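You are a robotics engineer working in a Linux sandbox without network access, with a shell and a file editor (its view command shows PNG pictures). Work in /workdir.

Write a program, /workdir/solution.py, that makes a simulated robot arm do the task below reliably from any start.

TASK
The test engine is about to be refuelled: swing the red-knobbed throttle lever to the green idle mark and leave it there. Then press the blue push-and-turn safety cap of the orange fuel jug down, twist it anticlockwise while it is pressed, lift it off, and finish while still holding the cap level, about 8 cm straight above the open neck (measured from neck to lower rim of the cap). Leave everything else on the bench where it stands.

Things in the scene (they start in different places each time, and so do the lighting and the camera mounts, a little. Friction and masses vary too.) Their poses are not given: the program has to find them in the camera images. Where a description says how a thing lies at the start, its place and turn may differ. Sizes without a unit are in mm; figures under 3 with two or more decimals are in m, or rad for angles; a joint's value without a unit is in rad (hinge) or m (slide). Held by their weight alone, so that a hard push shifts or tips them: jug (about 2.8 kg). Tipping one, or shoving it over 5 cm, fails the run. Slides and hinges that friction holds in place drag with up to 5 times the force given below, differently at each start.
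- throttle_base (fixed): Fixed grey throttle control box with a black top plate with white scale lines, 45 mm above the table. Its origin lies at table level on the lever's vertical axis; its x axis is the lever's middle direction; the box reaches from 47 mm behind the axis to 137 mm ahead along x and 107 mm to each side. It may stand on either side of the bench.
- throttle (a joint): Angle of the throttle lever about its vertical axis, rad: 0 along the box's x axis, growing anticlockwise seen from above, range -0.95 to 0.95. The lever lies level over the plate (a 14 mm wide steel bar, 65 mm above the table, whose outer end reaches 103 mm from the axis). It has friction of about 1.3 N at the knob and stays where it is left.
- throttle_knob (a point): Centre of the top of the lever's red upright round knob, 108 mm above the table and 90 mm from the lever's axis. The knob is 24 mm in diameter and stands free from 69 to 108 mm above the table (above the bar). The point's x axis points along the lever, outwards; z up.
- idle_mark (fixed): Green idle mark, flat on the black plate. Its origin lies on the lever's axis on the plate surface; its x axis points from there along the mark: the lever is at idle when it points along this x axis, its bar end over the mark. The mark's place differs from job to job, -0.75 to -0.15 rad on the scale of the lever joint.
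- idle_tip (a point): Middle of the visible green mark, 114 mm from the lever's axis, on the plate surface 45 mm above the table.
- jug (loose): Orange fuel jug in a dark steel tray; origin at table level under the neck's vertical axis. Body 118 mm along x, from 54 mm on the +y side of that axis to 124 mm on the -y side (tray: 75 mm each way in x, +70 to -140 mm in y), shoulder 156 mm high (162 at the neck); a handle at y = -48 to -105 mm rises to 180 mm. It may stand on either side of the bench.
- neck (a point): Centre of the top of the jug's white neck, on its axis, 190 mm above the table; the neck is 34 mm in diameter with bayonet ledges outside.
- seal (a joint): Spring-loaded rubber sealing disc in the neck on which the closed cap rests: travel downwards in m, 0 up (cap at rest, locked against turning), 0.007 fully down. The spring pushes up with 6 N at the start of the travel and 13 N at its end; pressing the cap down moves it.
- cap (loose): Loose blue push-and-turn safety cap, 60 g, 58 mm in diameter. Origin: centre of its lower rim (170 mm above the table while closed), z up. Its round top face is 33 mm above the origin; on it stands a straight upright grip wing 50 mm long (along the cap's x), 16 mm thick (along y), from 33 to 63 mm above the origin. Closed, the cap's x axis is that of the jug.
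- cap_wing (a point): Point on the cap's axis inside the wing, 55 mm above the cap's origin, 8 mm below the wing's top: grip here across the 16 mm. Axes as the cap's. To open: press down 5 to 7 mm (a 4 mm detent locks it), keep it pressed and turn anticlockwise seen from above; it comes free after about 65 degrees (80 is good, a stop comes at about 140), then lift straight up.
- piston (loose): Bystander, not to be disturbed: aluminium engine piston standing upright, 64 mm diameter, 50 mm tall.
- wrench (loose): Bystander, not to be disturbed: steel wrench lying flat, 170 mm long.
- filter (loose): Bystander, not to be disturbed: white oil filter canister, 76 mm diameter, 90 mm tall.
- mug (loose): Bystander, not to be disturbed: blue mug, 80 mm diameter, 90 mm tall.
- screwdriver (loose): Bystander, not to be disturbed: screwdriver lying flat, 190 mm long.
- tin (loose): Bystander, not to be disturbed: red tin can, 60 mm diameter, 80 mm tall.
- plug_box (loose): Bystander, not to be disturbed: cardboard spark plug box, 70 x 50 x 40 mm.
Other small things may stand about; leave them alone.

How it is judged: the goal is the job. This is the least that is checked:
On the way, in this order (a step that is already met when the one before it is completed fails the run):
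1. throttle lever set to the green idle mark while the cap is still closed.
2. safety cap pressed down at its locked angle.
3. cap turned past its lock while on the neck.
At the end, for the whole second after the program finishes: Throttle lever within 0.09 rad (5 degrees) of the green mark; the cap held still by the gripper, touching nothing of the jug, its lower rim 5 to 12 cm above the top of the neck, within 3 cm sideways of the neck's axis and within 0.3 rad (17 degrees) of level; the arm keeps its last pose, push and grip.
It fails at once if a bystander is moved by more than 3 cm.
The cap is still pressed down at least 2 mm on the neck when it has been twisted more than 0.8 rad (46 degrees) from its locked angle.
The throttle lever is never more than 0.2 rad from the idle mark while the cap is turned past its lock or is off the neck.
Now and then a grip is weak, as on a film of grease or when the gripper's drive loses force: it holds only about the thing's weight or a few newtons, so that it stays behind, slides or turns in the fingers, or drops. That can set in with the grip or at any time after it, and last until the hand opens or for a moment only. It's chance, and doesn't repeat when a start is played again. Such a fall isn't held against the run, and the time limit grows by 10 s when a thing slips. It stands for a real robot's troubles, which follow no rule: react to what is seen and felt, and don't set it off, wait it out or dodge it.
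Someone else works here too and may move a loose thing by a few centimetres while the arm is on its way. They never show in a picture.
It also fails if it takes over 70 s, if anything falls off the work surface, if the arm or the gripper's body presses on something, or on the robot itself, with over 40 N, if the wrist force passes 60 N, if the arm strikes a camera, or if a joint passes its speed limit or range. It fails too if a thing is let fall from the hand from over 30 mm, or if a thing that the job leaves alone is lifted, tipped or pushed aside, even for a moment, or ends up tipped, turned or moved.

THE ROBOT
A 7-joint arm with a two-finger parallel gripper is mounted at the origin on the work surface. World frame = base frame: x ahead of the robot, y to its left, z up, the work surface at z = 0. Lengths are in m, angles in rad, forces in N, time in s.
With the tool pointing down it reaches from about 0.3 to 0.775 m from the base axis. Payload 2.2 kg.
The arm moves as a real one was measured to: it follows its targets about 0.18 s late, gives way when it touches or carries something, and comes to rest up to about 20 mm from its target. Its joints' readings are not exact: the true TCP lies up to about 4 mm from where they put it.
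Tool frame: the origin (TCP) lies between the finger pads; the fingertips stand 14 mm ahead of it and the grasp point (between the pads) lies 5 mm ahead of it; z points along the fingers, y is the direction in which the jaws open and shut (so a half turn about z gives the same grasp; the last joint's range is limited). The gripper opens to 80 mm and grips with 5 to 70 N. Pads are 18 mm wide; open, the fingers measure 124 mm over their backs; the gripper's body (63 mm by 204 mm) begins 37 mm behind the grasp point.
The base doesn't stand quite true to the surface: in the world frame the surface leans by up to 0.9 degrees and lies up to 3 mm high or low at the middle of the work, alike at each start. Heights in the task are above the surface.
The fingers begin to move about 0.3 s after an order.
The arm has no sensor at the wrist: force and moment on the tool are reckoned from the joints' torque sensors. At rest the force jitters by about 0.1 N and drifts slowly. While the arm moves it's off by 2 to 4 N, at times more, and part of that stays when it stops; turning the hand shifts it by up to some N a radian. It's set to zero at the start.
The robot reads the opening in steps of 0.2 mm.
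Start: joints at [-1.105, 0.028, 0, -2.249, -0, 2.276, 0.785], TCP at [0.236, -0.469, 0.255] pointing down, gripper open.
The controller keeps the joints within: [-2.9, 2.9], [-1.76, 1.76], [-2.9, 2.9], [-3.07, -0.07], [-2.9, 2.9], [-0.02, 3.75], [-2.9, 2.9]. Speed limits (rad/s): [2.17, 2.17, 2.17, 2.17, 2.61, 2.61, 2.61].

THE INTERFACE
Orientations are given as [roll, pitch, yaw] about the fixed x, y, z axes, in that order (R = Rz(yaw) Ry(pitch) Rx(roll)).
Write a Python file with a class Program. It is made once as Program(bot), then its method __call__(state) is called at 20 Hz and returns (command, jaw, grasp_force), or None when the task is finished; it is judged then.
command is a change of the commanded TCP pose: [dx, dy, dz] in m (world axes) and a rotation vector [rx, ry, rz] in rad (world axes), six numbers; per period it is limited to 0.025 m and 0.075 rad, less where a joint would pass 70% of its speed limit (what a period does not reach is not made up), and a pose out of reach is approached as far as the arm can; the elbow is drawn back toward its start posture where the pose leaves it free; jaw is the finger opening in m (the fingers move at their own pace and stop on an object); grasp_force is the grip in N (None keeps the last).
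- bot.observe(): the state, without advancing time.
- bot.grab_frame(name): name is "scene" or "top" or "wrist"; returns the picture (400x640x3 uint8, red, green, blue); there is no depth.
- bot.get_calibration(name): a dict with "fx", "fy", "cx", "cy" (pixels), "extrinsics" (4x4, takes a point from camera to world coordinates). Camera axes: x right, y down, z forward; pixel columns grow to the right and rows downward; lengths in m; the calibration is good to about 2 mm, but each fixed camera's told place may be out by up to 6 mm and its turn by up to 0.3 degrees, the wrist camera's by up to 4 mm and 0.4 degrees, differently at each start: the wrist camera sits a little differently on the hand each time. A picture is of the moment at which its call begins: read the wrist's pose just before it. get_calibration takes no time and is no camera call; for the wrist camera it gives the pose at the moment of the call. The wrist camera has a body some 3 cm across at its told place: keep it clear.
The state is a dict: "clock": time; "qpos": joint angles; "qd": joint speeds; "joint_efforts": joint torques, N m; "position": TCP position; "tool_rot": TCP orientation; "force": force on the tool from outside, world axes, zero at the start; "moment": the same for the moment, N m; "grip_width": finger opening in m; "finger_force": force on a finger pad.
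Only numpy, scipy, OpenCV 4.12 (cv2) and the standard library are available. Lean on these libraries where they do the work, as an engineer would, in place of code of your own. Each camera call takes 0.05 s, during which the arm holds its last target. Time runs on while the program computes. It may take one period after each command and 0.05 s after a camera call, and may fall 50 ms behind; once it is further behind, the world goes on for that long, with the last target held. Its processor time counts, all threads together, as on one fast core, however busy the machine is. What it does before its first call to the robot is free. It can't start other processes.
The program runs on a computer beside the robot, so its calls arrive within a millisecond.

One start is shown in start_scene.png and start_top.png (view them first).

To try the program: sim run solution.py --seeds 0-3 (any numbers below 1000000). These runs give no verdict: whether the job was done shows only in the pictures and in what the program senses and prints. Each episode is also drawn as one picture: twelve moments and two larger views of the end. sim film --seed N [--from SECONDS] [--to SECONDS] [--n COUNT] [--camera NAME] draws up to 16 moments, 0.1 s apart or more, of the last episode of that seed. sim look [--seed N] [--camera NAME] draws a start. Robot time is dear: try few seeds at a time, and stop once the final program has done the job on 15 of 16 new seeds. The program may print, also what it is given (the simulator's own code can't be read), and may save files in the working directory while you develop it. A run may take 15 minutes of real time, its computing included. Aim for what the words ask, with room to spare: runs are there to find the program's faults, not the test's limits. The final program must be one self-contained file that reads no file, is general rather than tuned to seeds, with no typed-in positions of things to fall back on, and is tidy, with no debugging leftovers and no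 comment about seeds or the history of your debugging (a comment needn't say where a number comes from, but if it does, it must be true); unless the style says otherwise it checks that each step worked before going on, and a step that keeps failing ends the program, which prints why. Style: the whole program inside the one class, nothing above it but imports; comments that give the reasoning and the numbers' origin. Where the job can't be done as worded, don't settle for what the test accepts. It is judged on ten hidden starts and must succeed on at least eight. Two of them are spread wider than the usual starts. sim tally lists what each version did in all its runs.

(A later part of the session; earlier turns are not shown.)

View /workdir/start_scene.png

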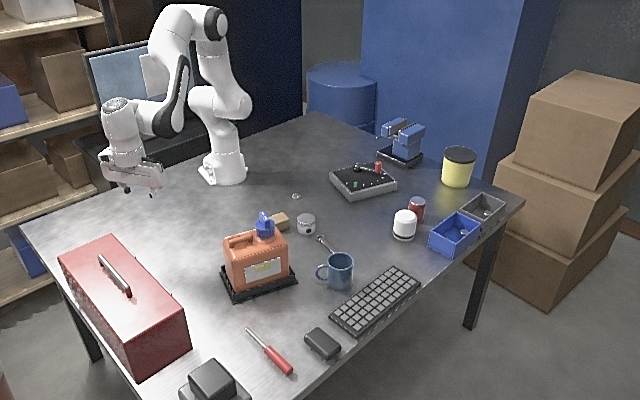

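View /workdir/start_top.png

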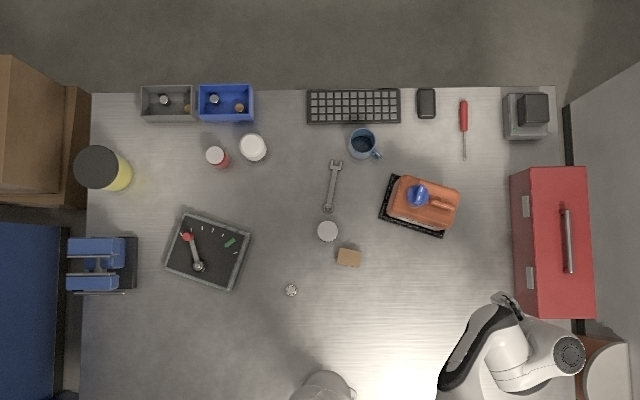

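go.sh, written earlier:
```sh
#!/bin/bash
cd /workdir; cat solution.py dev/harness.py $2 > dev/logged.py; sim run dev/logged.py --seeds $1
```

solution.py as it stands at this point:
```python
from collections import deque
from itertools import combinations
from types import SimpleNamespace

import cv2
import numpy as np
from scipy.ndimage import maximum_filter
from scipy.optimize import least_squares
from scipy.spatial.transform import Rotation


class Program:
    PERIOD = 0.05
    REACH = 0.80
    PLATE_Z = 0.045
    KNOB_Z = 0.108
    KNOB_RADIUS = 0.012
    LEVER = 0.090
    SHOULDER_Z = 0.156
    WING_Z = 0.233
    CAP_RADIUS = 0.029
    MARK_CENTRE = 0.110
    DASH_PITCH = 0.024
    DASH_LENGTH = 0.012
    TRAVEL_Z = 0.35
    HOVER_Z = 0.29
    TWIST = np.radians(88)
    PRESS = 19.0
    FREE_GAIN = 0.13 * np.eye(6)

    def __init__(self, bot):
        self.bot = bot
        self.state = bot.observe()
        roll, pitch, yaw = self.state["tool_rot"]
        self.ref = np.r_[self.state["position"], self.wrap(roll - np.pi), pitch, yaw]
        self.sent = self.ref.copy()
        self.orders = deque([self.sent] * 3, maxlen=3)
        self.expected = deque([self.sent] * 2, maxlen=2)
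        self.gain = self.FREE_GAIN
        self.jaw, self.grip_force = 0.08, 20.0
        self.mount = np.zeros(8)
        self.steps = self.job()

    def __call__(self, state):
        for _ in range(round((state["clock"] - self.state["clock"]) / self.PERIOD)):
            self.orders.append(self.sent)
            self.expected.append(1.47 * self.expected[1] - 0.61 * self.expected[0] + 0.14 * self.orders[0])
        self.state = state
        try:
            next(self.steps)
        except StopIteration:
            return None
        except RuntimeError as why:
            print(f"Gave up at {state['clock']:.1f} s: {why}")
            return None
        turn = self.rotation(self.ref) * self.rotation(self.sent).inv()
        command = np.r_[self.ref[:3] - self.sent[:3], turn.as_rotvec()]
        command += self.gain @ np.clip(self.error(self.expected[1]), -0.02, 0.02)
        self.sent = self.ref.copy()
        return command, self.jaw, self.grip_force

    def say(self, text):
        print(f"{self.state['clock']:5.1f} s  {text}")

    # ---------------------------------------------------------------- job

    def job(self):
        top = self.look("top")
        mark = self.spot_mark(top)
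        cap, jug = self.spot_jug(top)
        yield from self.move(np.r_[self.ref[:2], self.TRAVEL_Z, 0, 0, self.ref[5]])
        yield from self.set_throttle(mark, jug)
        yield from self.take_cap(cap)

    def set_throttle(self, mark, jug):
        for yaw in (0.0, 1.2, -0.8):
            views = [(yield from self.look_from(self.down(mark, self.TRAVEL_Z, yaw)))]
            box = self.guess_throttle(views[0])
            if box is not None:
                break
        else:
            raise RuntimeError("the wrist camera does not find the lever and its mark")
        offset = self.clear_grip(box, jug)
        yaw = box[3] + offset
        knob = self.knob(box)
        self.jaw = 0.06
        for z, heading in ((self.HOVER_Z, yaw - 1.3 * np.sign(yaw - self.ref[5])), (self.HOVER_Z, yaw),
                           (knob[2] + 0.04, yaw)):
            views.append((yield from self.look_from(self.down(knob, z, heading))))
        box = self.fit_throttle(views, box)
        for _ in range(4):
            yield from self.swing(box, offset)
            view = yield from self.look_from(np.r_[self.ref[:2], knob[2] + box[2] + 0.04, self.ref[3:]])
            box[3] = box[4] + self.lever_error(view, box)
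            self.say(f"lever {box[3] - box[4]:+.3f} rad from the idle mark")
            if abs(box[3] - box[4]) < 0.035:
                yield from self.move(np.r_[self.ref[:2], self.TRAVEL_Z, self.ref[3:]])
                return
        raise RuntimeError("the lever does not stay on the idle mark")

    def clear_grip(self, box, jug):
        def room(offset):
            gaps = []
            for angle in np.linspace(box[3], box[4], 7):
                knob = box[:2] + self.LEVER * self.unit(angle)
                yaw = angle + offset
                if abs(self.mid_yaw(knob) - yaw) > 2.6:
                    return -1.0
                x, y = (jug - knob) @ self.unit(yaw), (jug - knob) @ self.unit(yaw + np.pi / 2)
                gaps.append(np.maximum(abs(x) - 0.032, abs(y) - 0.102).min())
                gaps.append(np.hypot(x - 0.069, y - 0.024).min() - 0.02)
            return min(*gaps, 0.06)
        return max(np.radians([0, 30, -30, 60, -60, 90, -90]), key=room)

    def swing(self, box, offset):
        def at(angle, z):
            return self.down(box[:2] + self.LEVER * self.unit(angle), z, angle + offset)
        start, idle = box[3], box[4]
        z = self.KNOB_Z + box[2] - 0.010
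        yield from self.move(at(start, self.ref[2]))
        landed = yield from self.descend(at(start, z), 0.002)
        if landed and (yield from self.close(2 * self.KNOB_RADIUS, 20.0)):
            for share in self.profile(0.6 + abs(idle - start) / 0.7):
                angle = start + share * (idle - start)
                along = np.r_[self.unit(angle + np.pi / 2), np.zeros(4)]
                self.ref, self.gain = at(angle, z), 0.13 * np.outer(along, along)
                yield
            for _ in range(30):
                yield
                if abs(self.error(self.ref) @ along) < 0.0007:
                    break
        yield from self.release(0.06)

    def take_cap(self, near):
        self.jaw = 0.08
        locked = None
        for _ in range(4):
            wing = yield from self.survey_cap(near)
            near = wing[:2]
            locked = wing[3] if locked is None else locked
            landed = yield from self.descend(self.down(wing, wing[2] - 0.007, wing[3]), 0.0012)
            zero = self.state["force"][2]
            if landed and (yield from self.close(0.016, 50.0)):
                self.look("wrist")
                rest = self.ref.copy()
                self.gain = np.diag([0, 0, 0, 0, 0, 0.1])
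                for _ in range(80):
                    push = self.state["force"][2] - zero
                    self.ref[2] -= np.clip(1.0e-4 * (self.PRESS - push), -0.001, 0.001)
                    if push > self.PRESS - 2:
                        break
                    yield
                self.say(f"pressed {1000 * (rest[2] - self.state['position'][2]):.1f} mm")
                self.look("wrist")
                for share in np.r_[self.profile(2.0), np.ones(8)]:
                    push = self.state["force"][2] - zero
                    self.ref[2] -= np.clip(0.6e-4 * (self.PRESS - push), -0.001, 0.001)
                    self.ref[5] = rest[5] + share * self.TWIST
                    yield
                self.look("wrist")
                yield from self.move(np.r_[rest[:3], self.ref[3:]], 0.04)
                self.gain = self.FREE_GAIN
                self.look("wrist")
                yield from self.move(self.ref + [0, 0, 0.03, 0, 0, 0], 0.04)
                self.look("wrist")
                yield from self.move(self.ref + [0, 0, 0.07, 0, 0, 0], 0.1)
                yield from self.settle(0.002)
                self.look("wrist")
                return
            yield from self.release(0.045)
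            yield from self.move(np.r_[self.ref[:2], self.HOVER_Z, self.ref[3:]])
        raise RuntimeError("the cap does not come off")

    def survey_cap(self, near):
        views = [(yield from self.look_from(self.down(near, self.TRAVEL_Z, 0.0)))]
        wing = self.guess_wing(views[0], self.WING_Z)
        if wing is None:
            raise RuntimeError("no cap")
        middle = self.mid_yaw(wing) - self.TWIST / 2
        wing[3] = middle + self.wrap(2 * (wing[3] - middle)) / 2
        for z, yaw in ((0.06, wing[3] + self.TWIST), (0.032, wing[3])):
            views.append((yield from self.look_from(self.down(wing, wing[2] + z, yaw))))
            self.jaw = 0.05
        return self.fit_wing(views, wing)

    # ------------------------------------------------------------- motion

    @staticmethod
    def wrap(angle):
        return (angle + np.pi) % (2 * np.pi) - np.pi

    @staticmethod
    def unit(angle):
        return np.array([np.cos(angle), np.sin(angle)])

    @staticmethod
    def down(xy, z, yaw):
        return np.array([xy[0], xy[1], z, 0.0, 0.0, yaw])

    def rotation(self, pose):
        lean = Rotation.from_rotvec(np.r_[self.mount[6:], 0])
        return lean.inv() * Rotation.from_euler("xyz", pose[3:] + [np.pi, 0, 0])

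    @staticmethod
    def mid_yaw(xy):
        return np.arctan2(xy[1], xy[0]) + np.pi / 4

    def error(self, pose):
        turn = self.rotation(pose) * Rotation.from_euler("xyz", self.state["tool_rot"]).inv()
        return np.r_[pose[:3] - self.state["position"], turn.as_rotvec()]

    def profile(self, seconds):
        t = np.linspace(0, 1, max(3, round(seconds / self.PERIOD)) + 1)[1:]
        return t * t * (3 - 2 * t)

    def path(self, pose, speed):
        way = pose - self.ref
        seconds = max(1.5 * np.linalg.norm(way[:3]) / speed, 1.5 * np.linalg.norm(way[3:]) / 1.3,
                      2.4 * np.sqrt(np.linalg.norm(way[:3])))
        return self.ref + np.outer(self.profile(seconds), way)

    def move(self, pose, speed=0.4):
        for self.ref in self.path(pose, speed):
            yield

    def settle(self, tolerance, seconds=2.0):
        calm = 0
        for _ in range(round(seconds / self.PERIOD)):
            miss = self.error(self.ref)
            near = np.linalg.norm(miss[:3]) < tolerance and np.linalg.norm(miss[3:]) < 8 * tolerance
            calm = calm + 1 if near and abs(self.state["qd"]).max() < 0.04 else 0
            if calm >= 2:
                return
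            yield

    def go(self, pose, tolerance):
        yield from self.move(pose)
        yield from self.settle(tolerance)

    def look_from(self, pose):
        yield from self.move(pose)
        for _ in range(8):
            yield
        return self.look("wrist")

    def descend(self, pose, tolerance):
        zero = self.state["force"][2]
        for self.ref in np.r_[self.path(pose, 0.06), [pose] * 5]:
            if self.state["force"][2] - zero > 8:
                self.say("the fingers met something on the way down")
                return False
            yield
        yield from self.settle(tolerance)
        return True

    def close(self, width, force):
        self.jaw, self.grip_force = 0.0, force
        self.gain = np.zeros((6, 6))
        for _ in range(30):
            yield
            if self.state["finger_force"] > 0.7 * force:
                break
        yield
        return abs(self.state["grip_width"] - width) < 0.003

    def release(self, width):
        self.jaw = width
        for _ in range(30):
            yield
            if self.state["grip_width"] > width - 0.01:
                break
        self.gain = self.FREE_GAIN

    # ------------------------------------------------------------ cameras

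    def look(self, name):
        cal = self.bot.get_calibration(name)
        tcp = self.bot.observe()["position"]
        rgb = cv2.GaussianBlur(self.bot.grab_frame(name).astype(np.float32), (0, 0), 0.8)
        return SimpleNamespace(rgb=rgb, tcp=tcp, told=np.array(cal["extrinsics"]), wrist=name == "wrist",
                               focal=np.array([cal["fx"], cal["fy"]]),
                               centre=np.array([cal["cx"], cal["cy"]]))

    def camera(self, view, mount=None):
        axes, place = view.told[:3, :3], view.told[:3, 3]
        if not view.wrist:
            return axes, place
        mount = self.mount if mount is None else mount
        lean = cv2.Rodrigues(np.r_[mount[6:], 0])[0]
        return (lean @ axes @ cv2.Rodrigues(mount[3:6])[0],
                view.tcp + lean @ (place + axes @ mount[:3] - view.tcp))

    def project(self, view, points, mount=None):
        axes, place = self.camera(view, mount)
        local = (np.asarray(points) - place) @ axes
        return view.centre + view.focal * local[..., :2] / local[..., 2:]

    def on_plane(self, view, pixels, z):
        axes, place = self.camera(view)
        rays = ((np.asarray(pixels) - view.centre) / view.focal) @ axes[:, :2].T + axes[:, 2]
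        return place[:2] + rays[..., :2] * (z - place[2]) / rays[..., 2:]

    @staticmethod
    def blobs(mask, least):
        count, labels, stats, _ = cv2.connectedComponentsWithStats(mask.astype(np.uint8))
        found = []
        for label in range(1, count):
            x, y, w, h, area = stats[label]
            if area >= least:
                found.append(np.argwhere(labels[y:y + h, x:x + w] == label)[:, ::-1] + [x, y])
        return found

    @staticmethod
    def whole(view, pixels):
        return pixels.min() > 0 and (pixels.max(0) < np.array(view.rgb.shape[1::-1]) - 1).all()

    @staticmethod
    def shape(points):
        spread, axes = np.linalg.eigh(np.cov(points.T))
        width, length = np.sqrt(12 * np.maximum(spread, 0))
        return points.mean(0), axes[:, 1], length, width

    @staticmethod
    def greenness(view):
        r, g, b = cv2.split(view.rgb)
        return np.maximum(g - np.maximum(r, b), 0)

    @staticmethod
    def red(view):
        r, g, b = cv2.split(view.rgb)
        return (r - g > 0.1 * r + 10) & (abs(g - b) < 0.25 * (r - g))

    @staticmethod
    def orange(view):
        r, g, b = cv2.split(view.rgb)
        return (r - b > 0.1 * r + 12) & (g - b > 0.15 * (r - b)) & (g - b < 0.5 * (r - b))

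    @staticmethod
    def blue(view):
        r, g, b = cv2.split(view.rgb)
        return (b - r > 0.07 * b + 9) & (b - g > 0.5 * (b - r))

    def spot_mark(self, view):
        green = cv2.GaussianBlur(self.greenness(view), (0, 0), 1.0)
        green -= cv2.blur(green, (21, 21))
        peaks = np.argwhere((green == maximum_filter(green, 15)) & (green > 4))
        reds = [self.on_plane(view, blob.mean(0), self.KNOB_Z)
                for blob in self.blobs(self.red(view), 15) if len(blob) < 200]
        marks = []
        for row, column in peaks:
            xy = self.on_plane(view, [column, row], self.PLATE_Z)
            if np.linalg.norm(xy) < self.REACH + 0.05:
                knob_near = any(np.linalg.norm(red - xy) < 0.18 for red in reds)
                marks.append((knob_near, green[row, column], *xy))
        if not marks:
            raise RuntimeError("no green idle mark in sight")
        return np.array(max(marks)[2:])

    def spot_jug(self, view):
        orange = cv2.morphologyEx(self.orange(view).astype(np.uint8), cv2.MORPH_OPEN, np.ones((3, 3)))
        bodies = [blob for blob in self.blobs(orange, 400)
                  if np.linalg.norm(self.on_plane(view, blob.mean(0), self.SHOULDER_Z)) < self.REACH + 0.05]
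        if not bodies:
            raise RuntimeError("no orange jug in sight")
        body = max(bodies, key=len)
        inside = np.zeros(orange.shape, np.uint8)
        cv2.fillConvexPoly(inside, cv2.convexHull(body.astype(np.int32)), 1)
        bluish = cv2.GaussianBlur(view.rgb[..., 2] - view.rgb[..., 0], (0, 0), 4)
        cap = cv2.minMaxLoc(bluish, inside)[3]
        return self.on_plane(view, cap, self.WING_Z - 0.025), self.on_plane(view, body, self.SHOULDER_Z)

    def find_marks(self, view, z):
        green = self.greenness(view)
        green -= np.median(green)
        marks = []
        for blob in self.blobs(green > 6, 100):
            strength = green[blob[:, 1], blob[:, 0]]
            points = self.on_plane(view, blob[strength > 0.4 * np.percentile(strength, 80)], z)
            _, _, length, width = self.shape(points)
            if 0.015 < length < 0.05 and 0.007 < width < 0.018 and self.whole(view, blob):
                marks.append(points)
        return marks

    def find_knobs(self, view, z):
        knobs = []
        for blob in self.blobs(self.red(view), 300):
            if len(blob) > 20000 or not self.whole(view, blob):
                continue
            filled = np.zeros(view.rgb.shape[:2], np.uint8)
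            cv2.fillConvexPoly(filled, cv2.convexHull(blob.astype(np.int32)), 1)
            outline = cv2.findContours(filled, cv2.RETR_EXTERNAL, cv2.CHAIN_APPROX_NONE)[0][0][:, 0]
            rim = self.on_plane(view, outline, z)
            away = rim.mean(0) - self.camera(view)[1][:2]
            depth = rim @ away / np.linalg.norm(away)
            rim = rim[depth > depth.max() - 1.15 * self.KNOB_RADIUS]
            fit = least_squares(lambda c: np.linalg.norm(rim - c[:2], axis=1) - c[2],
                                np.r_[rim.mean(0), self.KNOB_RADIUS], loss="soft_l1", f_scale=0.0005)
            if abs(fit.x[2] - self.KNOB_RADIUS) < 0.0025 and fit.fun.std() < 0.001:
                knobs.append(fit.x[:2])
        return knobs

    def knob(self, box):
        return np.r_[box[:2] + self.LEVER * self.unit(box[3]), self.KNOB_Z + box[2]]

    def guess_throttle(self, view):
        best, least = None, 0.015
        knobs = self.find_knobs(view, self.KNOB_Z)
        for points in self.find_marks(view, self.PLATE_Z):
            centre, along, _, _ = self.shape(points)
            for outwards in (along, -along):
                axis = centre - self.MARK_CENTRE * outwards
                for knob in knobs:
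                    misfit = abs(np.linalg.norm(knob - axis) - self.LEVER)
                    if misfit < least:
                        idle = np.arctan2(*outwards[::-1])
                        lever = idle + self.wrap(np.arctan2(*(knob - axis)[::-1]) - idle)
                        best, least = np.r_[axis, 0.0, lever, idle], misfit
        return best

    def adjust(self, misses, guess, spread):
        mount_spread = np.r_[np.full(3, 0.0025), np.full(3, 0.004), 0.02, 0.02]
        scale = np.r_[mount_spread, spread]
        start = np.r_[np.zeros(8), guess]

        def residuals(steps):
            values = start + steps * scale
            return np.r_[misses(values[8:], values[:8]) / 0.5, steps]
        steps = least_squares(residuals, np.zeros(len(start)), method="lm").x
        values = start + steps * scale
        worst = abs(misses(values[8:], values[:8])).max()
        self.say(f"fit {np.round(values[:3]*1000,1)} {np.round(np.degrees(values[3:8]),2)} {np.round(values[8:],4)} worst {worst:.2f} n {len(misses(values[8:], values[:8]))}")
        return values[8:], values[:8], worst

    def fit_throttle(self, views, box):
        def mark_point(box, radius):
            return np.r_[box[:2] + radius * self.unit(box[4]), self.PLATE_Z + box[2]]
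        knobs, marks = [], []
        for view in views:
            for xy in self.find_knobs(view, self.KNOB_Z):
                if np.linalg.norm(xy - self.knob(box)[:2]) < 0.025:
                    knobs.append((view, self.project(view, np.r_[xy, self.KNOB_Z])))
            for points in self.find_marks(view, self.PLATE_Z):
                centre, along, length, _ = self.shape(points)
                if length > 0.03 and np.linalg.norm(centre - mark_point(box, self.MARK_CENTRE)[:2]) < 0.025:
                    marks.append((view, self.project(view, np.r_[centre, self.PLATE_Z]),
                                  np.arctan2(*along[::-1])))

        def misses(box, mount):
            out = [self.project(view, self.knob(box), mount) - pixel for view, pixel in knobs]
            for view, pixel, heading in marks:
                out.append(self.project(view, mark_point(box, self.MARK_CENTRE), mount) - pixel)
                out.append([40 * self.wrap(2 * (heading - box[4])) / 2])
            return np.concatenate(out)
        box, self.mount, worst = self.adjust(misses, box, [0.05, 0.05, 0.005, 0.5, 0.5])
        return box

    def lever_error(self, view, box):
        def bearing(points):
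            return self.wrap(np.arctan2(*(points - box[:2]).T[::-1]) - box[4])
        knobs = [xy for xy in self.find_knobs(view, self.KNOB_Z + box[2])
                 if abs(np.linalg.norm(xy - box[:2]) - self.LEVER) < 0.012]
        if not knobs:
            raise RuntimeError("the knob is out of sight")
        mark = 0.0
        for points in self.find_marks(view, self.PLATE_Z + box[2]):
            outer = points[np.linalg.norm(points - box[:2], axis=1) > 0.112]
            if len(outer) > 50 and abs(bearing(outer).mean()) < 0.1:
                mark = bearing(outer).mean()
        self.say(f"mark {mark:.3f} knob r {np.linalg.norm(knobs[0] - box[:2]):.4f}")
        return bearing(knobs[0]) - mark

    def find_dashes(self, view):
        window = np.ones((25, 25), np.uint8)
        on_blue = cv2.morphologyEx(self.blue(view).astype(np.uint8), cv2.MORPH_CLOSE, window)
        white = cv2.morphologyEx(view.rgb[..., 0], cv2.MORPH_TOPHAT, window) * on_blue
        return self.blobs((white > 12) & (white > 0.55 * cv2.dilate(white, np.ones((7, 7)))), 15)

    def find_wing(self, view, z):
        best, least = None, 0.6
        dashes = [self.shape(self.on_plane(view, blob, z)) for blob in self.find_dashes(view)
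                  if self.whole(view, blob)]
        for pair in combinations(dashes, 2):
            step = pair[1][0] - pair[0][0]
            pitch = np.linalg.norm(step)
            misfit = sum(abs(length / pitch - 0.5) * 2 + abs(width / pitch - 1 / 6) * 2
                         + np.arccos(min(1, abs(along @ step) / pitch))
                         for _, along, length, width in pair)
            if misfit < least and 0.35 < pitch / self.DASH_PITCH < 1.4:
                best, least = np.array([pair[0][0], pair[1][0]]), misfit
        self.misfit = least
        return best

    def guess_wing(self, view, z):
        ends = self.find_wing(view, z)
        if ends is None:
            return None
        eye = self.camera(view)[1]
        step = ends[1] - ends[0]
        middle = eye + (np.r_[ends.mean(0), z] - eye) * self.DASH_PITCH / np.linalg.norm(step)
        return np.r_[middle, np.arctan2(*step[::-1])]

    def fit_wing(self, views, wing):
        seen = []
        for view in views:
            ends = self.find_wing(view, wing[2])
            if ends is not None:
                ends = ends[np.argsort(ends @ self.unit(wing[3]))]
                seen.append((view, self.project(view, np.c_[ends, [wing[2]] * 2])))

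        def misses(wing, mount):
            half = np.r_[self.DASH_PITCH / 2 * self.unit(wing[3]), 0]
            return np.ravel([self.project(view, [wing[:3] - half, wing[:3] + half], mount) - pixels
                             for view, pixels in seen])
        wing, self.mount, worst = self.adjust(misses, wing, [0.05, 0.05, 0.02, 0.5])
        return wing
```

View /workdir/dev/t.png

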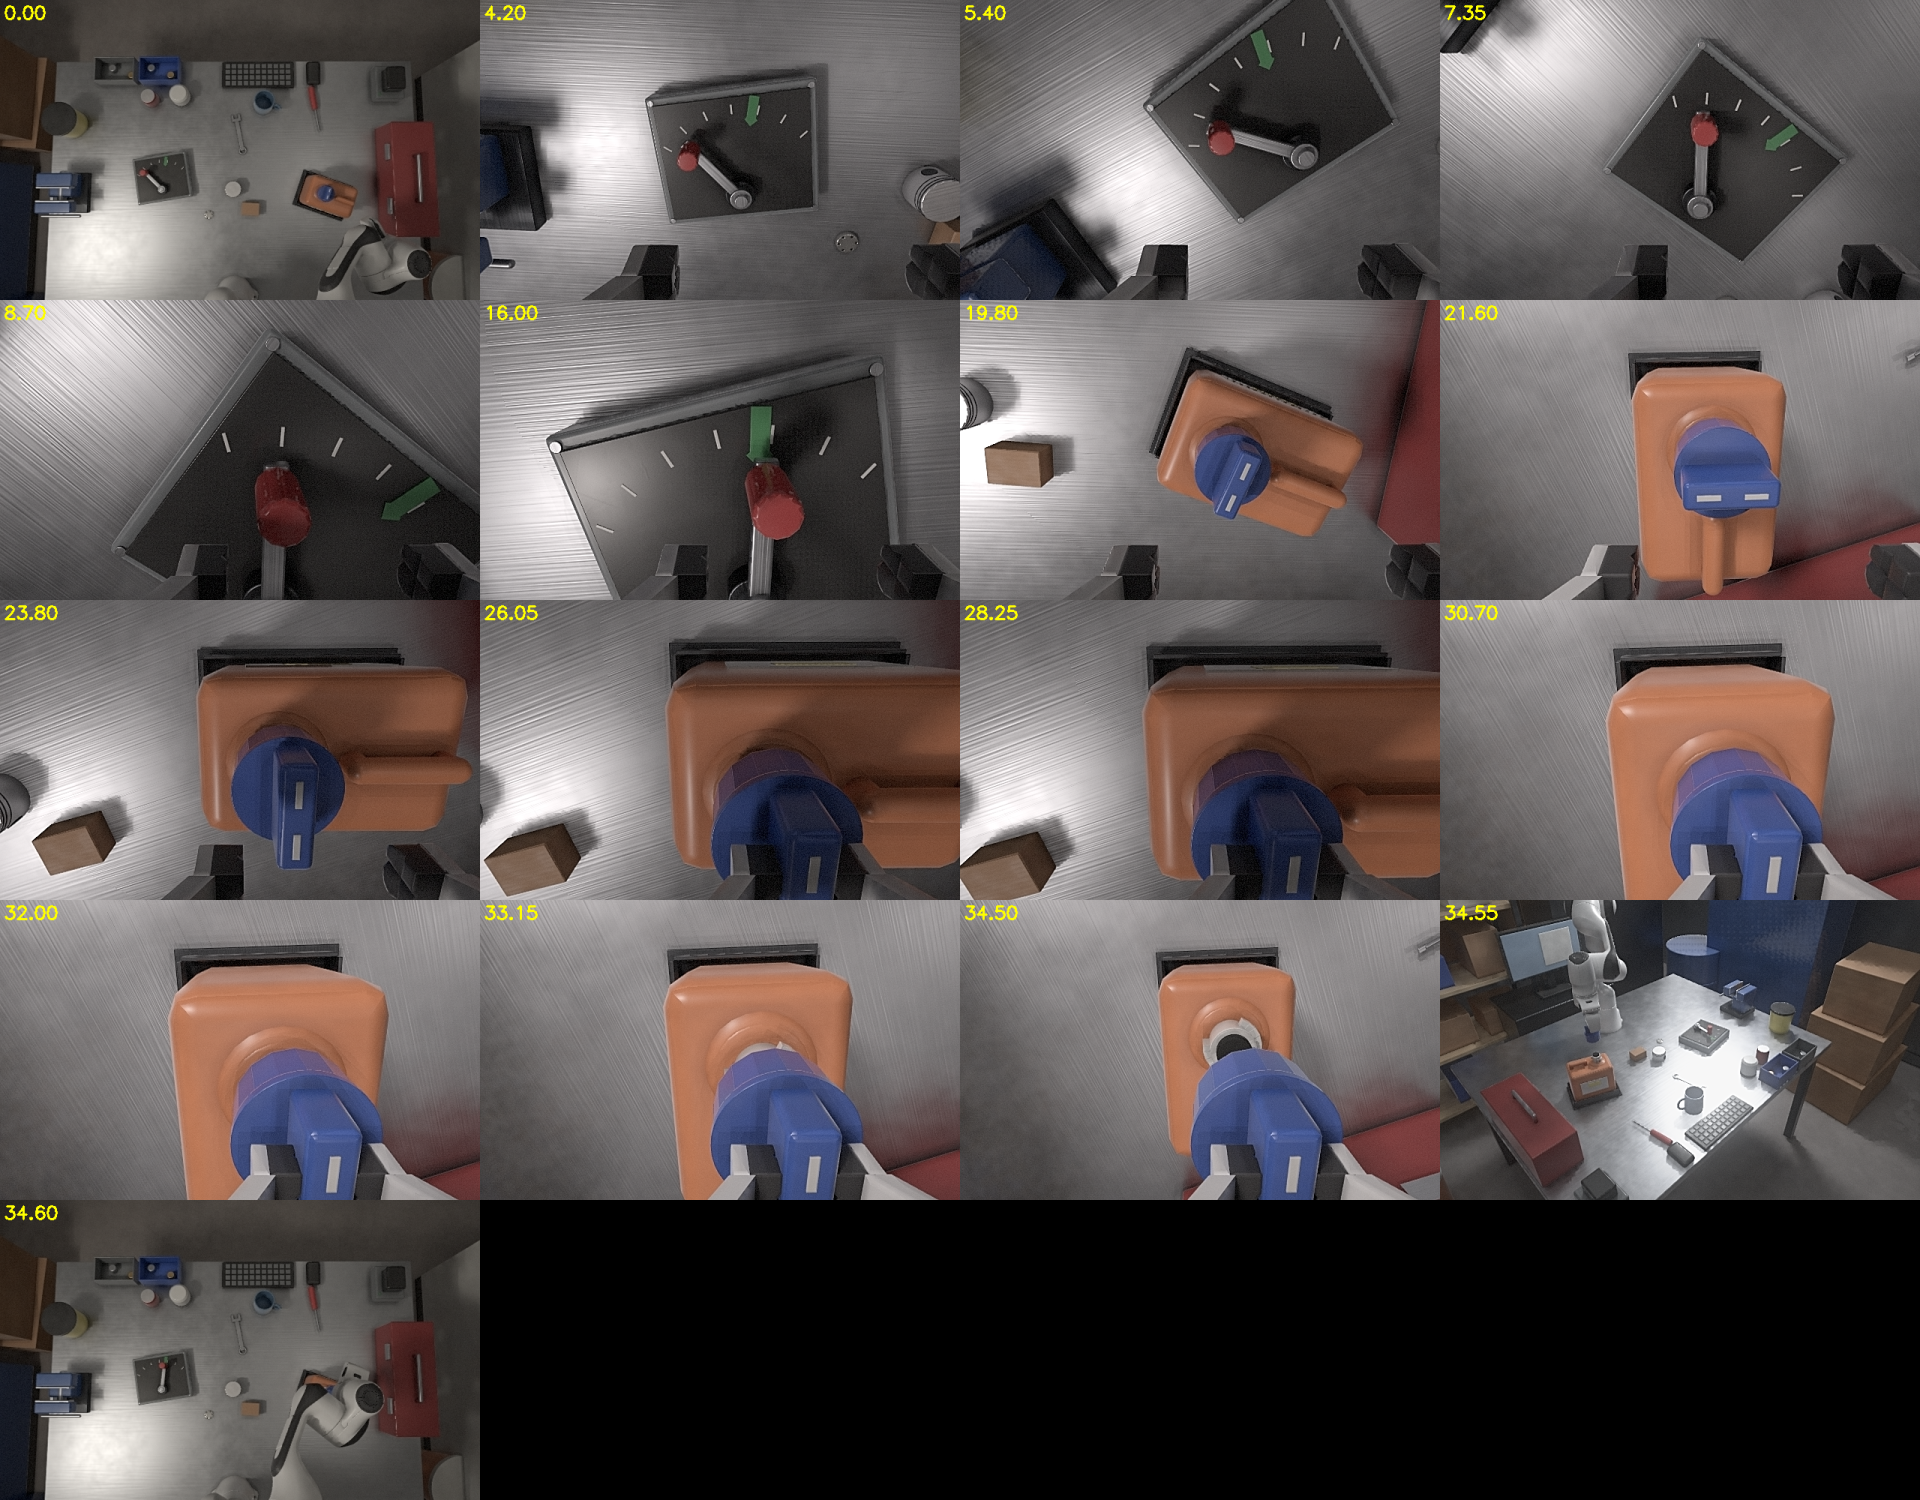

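```bash
cd /workdir; python3 - <<'E'
s=open('solution.py').read()
def rep(a,b,n=1):
    global s
    assert a in s,a
    s=s.replace(a,b)
def between(a,b,new):
    global s
    i=s.index(a);j=s.index(b,i);s=s[:i]+new+s[j:]
between("    def take_cap","    # ------------------------------------------------------------- motion",'''    def take_cap(self, near):
        closed = wing = yield from self.survey_cap(near)
        open_yaw = closed[3] + self.TWIST
        for _ in range(6):
            seated = np.linalg.norm(wing[:2] - closed[:2]) < 0.008 and wing[2] < closed[2] + 0.004
            middle = closed[3] + self.TWIST * 0.75 if seated else self.mid_yaw(wing)
            wing = np.r_[wing[:3], self.nearest(wing[3], middle)]
            trouble = yield from self.grip_wing(wing)
            if trouble and wing[3] - closed[3] < 0.2 and seated:
                self.say(trouble)
                yield from self.let_go(closed[2] + 0.06)
                closed = wing = yield from self.survey_cap(closed)
                open_yaw = closed[3] + self.TWIST
                continue
            if not trouble and seated and wing[3] < open_yaw - 0.15:
                trouble = yield from self.press_and_twist(closed[2] - self.GRIP_DEPTH, open_yaw)
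            if not trouble:
                trouble = yield from self.lift(np.r_[closed[:2], closed[2] - self.GRIP_DEPTH + self.LIFT])
            if not trouble:
                self.say("holding the cap above the open neck")
                return
            self.say(trouble)
            if trouble == self.CAUGHT:
                open_yaw = min(open_yaw + 0.3, closed[3] + 2.2)
            yield from self.let_go(closed[2] + 0.08)
            wing = yield from self.find_cap_again(closed)
        raise RuntimeError(f"six tries at the cap failed, the last because {trouble}")

    def survey_cap(self, near):
        for yaw in (0.0, 0.0, 1.0, -0.7):
            self.jaw = 0.08
            views = [(yield from self.look_from(self.down(near, self.TRAVEL_Z, yaw)))]
            wing = self.guess_wing(views[0], self.WING_Z)
            if wing is None or abs(wing[2] - self.WING_Z) > 0.02:
                continue
            wing[3] = self.nearest(wing[3], self.mid_yaw(wing) - self.TWIST / 2)
            for z, heading in ((0.06, wing[3] + self.TWIST), (0.035, wing[3])):
                views.append((yield from self.look_from(self.down(wing, wing[2] + z, heading))))
                self.jaw = 0.05
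            near, wing = wing, self.fit_wing(views, wing, 1.0)
            if wing is not None:
                return wing
            self.say("the views of the cap disagree; looking again")
        raise RuntimeError("the wrist camera does not find the cap's wing")

    def find_cap_again(self, closed):
        for height, turn in ((0.08, 0.0), (0.12, -0.8), (0.2, 0.8)):
            self.jaw = 0.08
            views = [(yield from self.look_from(self.down(closed, closed[2] + height, self.ref[5] + turn)))]
            wing = self.guess_wing(views[0], closed[2])
            if wing is None:
                continue
            wing[3] = self.nearest(wing[3], closed[3] + self.TWIST * 0.75)
            self.jaw = 0.05
            views.append((yield from self.look_from(self.down(wing, wing[2] + 0.035, wing[3]))))
            wing = self.fit_wing(views, wing, 0.1)
            if wing is not None:
                return wing
        raise RuntimeError("the cap is lost")

    def grip_wing(self, wing):
        if not (yield from self.descend(self.down(wing, wing[2] - self.GRIP_DEPTH, wing[3]), 0.0012)):
            return "the fingers met something on the way down"
        self.tare = self.state["force"].copy()
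        view = self.look("wrist")
        self.dash = self.project(view, wing[:3] + np.r_[0.018 * self.unit(wing[3]), 0])
        if self.dash_shift(view) > 15:
            return "the cap is no longer where it was seen"
        if not (yield from self.close(0.016, 50.0)):
            return "the fingers did not close firmly on the wing"
        seen = self.dash_end(self.look("wrist"))
        self.dash = self.dash if seen is None else seen
        self.rest = np.r_[self.state["position"], self.ref[3:]]
        return None

    def grip_trouble(self, look):
        if self.state["grip_width"] < 0.013:
            return self.DROPPED
        if self.state["grip_width"] > 0.019 or self.state["finger_force"] < 0.3 * self.grip_force:
            return "the grip has gone weak"
        if look and self.dash_shift(self.look("wrist")) > 12:
            return "the cap has slid in the fingers"
        return None

    def press_and_twist(self, closed_z, open_yaw):
        start = self.ref.copy()
        press = self.PRESS
        for _ in range(100):
            load = self.state["force"] - self.tare
            self.ref[:3] += np.clip(1e-4 * (load - [0, 0, press]), -0.0012, 0.0012)
            depth = closed_z - self.state["position"][2]
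            if load[2] > press - 2:
                if depth > 0.0055 or press > 30:
                    break
                press += 0.5
            yield
        self.say(f"pressed {1000 * depth:.1f} mm with {load[2]:.0f} N")
        trouble = self.grip_trouble(look=True)
        if not trouble and depth < 0.005:
            trouble = "the cap does not go down"
        if not trouble:
            self.gain = np.diag([0, 0, 0, 0, 0, 0.1])
            for share in np.r_[self.profile(0.5 + open_yaw - start[5]), np.ones(8)]:
                load = self.state["force"] - self.tare
                self.ref[2] += np.clip(0.6e-4 * (load[2] - press), -0.001, 0.001)
                trouble = trouble or self.grip_trouble(look=False)
                if not trouble:
                    self.ref[5] = start[5] + share * (open_yaw - start[5])
                yield
            if not trouble and abs(self.error(self.ref)[5]) > 0.15:
                trouble = "the cap does not turn"
            self.gain = np.zeros((6, 6))
        self.rest[5] = self.ref[5]
        yield from self.move(np.r_[start[:5], self.ref[5]], 0.08)
        return trouble or self.grip_trouble(look=True)

    def lift(self, end):
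        self.gain = self.FREE_GAIN
        legs = ((self.rest + [0, 0, 0.03, 0, 0, 0], 0.05),
                (self.down(self.rest, end[2], self.rest[5]), 0.15),
                (self.down(end, end[2], self.rest[5]), 0.1))
        for pose, speed in legs:
            for tick, self.ref in enumerate(self.path(pose, speed)):
                trouble = self.grip_trouble(look=tick % 4 == 3)
                if self.state["force"][2] - self.tare[2] < -10:
                    trouble = self.CAUGHT
                if trouble:
                    yield from self.put_back()
                    return trouble
                yield
        yield from self.settle(0.004)
        trouble = self.grip_trouble(look=True)
        if trouble:
            yield from self.put_back()
        return trouble

    def put_back(self):
        if np.linalg.norm(self.ref[:2] - self.rest[:2]) > 0.005:
            yield from self.move(np.r_[self.rest[:2], self.ref[2:]], 0.15)
        for pose, speed in ((self.rest + [0, 0, 0.035, 0, 0, 0], 0.2), (self.rest, 0.05)):
            if self.ref[2] > pose[2]:
                for self.ref in np.r_[self.path(pose, speed), [pose] * 4]:
                    if self.state["grip_width"] < 0.013 or self.state["force"][2] - self.tare[2] > 6:
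                        return
                    yield

    def let_go(self, z):
        yield from self.release(0.05)
        yield from self.move(np.r_[self.ref[:2], max(z, self.ref[2]), self.ref[3:]])

''')
rep("    PRESS = 19.0\n",'''    PRESS = 19.0
    GRIP_DEPTH = 0.007
    LIFT = 0.100
    CAUGHT = "the cap is still caught on the neck"
    DROPPED = "the cap has left the fingers"
''')
rep('''    @staticmethod
    def unit(''','''    def nearest(self, heading, middle):
        return middle + self.wrap(2 * (heading - middle)) / 2

    @staticmethod
    def unit(''')
rep('''                self.say("the fingers met something on the way down")\n''','')
rep("        lean = Rotation.from_rotvec(np.r_[self.mount[6:], 0])\n        return lean.inv() * Rotation",
    "        return Rotation.from_rotvec(-self.lean(pose, self.mount)) * Rotation")
rep("    def rotation(self",'''    def lean(self, xy, mount):
        bearing = np.arctan2(xy[1], xy[0])
        return np.r_[mount[6] * self.unit(bearing) + mount[7] * self.unit(bearing + np.pi / 2), 0]

    def rotation(self''')
rep("cv2.Rodrigues(np.r_[mount[6:], 0])[0]","cv2.Rodrigues(self.lean(view.tcp, mount))[0]")
rep('''        return abs(self.state["grip_width"] - width) < 0.003''','''        return abs(self.state["grip_width"] - width) < 0.003 and self.state["finger_force"] > 0.5 * force''')
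rep("def adjust(self, misses, guess, spread):","def adjust(self, misses, guess, spread, doubt):")
rep("np.r_[mount_spread, spread]","np.r_[doubt * mount_spread, spread]")
rep("np.r_[np.zeros(8), guess]","np.r_[self.mount, guess]")
rep("        return values[8:], values[:8], worst","""        if worst > 3:
            return None
        self.mount = values[:8]
        return values[8:]""")
rep("""        box, self.mount, worst = self.adjust(misses, box, [0.05, 0.05, 0.005, 0.5, 0.5])
        return box""","""        if len(knobs) < 3 or not marks:
            return None
        return self.adjust(misses, box, [0.05, 0.05, 0.005, 0.5, 0.5], 1.0)""")
rep("def fit_wing(self, views, wing):","def fit_wing(self, views, wing, doubt):")
rep("""        wing, self.mount, worst = self.adjust(misses, wing, [0.05, 0.05, 0.02, 0.5])
        return wing""","""        return self.adjust(misses, wing, [0.05, 0.05, 0.02, 0.5], doubt) if len(seen) > 1 else None

    def dash_end(self, view):
        ends = []
        for blob in self.find_dashes(view):
            centre, along, length, width = self.shape(blob)
            if 9 < width < 28 and length < 90:
                ends.append(np.array([blob[blob[:, 1] < blob[:, 1].min() + 12, 0].mean(), blob[:, 1].min()]))
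        return min(ends, key=lambda end: np.linalg.norm(end - self.dash), default=None)

    def dash_shift(self, view):
        end = self.dash_end(view)
        self.shifts = getattr(self, 'shifts', []) + [None if end is None else (end - self.dash).round().tolist()]
        return 0.0 if end is None else np.linalg.norm(end - self.dash)""")
between("    def set_throttle","        for _ in range(4):\n            yield from self.swing",'''    def survey_throttle(self, mark, jug):
        for first_yaw in (0.0, 1.2, -0.8):
            yield from self.move(np.r_[self.ref[:2], self.TRAVEL_Z, self.ref[3:]])
            views = [(yield from self.look_from(self.down(mark, self.TRAVEL_Z, first_yaw)))]
            box = self.guess_throttle(views[0])
            if box is None:
                continue
            offset = self.clear_grip(box, jug)
            knob, yaw = self.knob(box), box[3] + offset
            self.jaw = 0.06
            for z, heading in ((self.HOVER_Z, yaw - 1.3 * np.sign(yaw - first_yaw)),
                               (self.HOVER_Z, yaw), (knob[2] + 0.04, yaw)):
                views.append((yield from self.look_from(self.down(knob, z, heading))))
            box = self.fit_throttle(views, box)
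            if box is not None:
                return box, offset
        raise RuntimeError("the wrist camera does not find the lever and its mark")

    def set_throttle(self, mark, jug):
        box, offset = yield from self.survey_throttle(mark, jug)
''')
rep("knob[2] + box[2] + 0.04","self.knob(box)[2] + 0.04")
rep("        yield from self.move(np.r_[self.ref[:2], self.TRAVEL_Z, 0, 0, self.ref[5]])\n","")
rep('''        roll, pitch, yaw = self.state["tool_rot"]
        self.ref = np.r_[self.state["position"], self.wrap(roll - np.pi), pitch, yaw]''','''        position = self.state["position"]
        self.ref = self.down(position, position[2], self.state["tool_rot"][2])''')
open('solution.py','w').write(s)
E
sed -i "s/s.dumped=1/s.dumped=1; print('shifts',getattr(s,'shifts',0))/" dev/harness.py
dev/go.sh 1-3
```

```text
seed 1: ran (45.05 s)
  peaks (forces smoothed over 0.04 s; joint_speed as a share of its limit): {'wrist_N': 21.59, 'joint_speed': 0.55}
  printed:
      7.6 s  fit [ 2.6  0.2 -0.2] [ 0.24 -0.03 -0.46  1.23  0.46] [ 0.5247 -0.1532 -0.0023  0.5118 -0.6473] worst 2.11 n 20
     15.8 s  mark 0.027 knob r 0.0888
     15.8 s  lever -0.026 rad from the idle mark
     24.2 s  fit [ 2.7 -0.1 -0.3] [ 0.25 -0.05 -0.47  1.59 -0.01] [0.4006 0.3307 0.2318 0.2911] worst 0.13 n 12
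     29.4 s  pressed 17.7 mm with 17 N
     30.4 s  the grip has gone weak
     33.2 s  fit [ 2.7 -0.1 -0.3] [ 0.25 -0.05 -0.47  1.62  0.03] [0.4009 0.3308 0.2323 0.2954] worst 0.45 n 8
     38.1 s  pressed 6.8 mm with 17 N
     43.6 s  holding the cap above the open neck
    shifts [[-0.0, -0.0], [-1.0, 0.0], [0.0, 0.0], [-0.0, 0.0], [-1.0, 0.0], [-1.0, 0.0], [-1.0, 0.0], [-1.0, 0.0], [-1.0, 0.0], [-1.0, 0.0], [-1.0, 0.0], [-1.0, 0.0]]
    /workdir/data/run_17992180514.pkl
seed 2: ran (20.6 s)
  peaks (forces smoothed over 0.04 s; joint_speed as a share of its limit): {'wrist_N': 1.36, 'joint_speed': 0.55}
  printed:
      9.2 s  fit [-0.9 -0.1 -0.9] [ 0.29 -0.24 -0.77  1.51  0.9 ] [ 0.5244  0.3489 -0.0033  0.3867 -0.8437] worst 4.26 n 20
     19.1 s  fit [-2.4 -0.5 -1.5] [ 0.19  0.23 -0.57  2.07  0.43] [ 0.5241  0.3506 -0.0027  0.3794 -0.8433] worst 3.34 n 20
    Gave up at 19.1 s: the wrist camera does not find the lever and its mark
    shifts 0
    /workdir/data/run_17992179784.pkl
seed 3: ran (18.7 s)
  peaks (forces smoothed over 0.04 s; joint_speed as a share of its limit): {'wrist_N': 1.36, 'joint_speed': 0.56}
  printed:
      7.3 s  fit [1.8 2.1 0.8] [ 0.29 -0.45 -0.49  0.77 -0.35] [ 0.4649 -0.3183 -0.0011  0.4717 -0.7578] worst 6.27 n 20
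     17.2 s  fit [0.4 1.6 0.7] [ 0.16  0.15  0.04  1.48 -0.13] [ 4.649e-01 -3.169e-01 -1.000e-04  4.679e-01 -7.570e-01] worst 5.74 n 17
    Gave up at 17.2 s: the wrist camera does not find the lever and its mark
    shifts 0
    /workdir/data/run_17992179690.pkl
seed 1 drawn, picture: /workdir/pics/film_7_1.png
seed 2 drawn, picture: /workdir/pics/film_7_2.png
seed 3 drawn, picture: /workdir/pics/film_7_3.png
3 run
```

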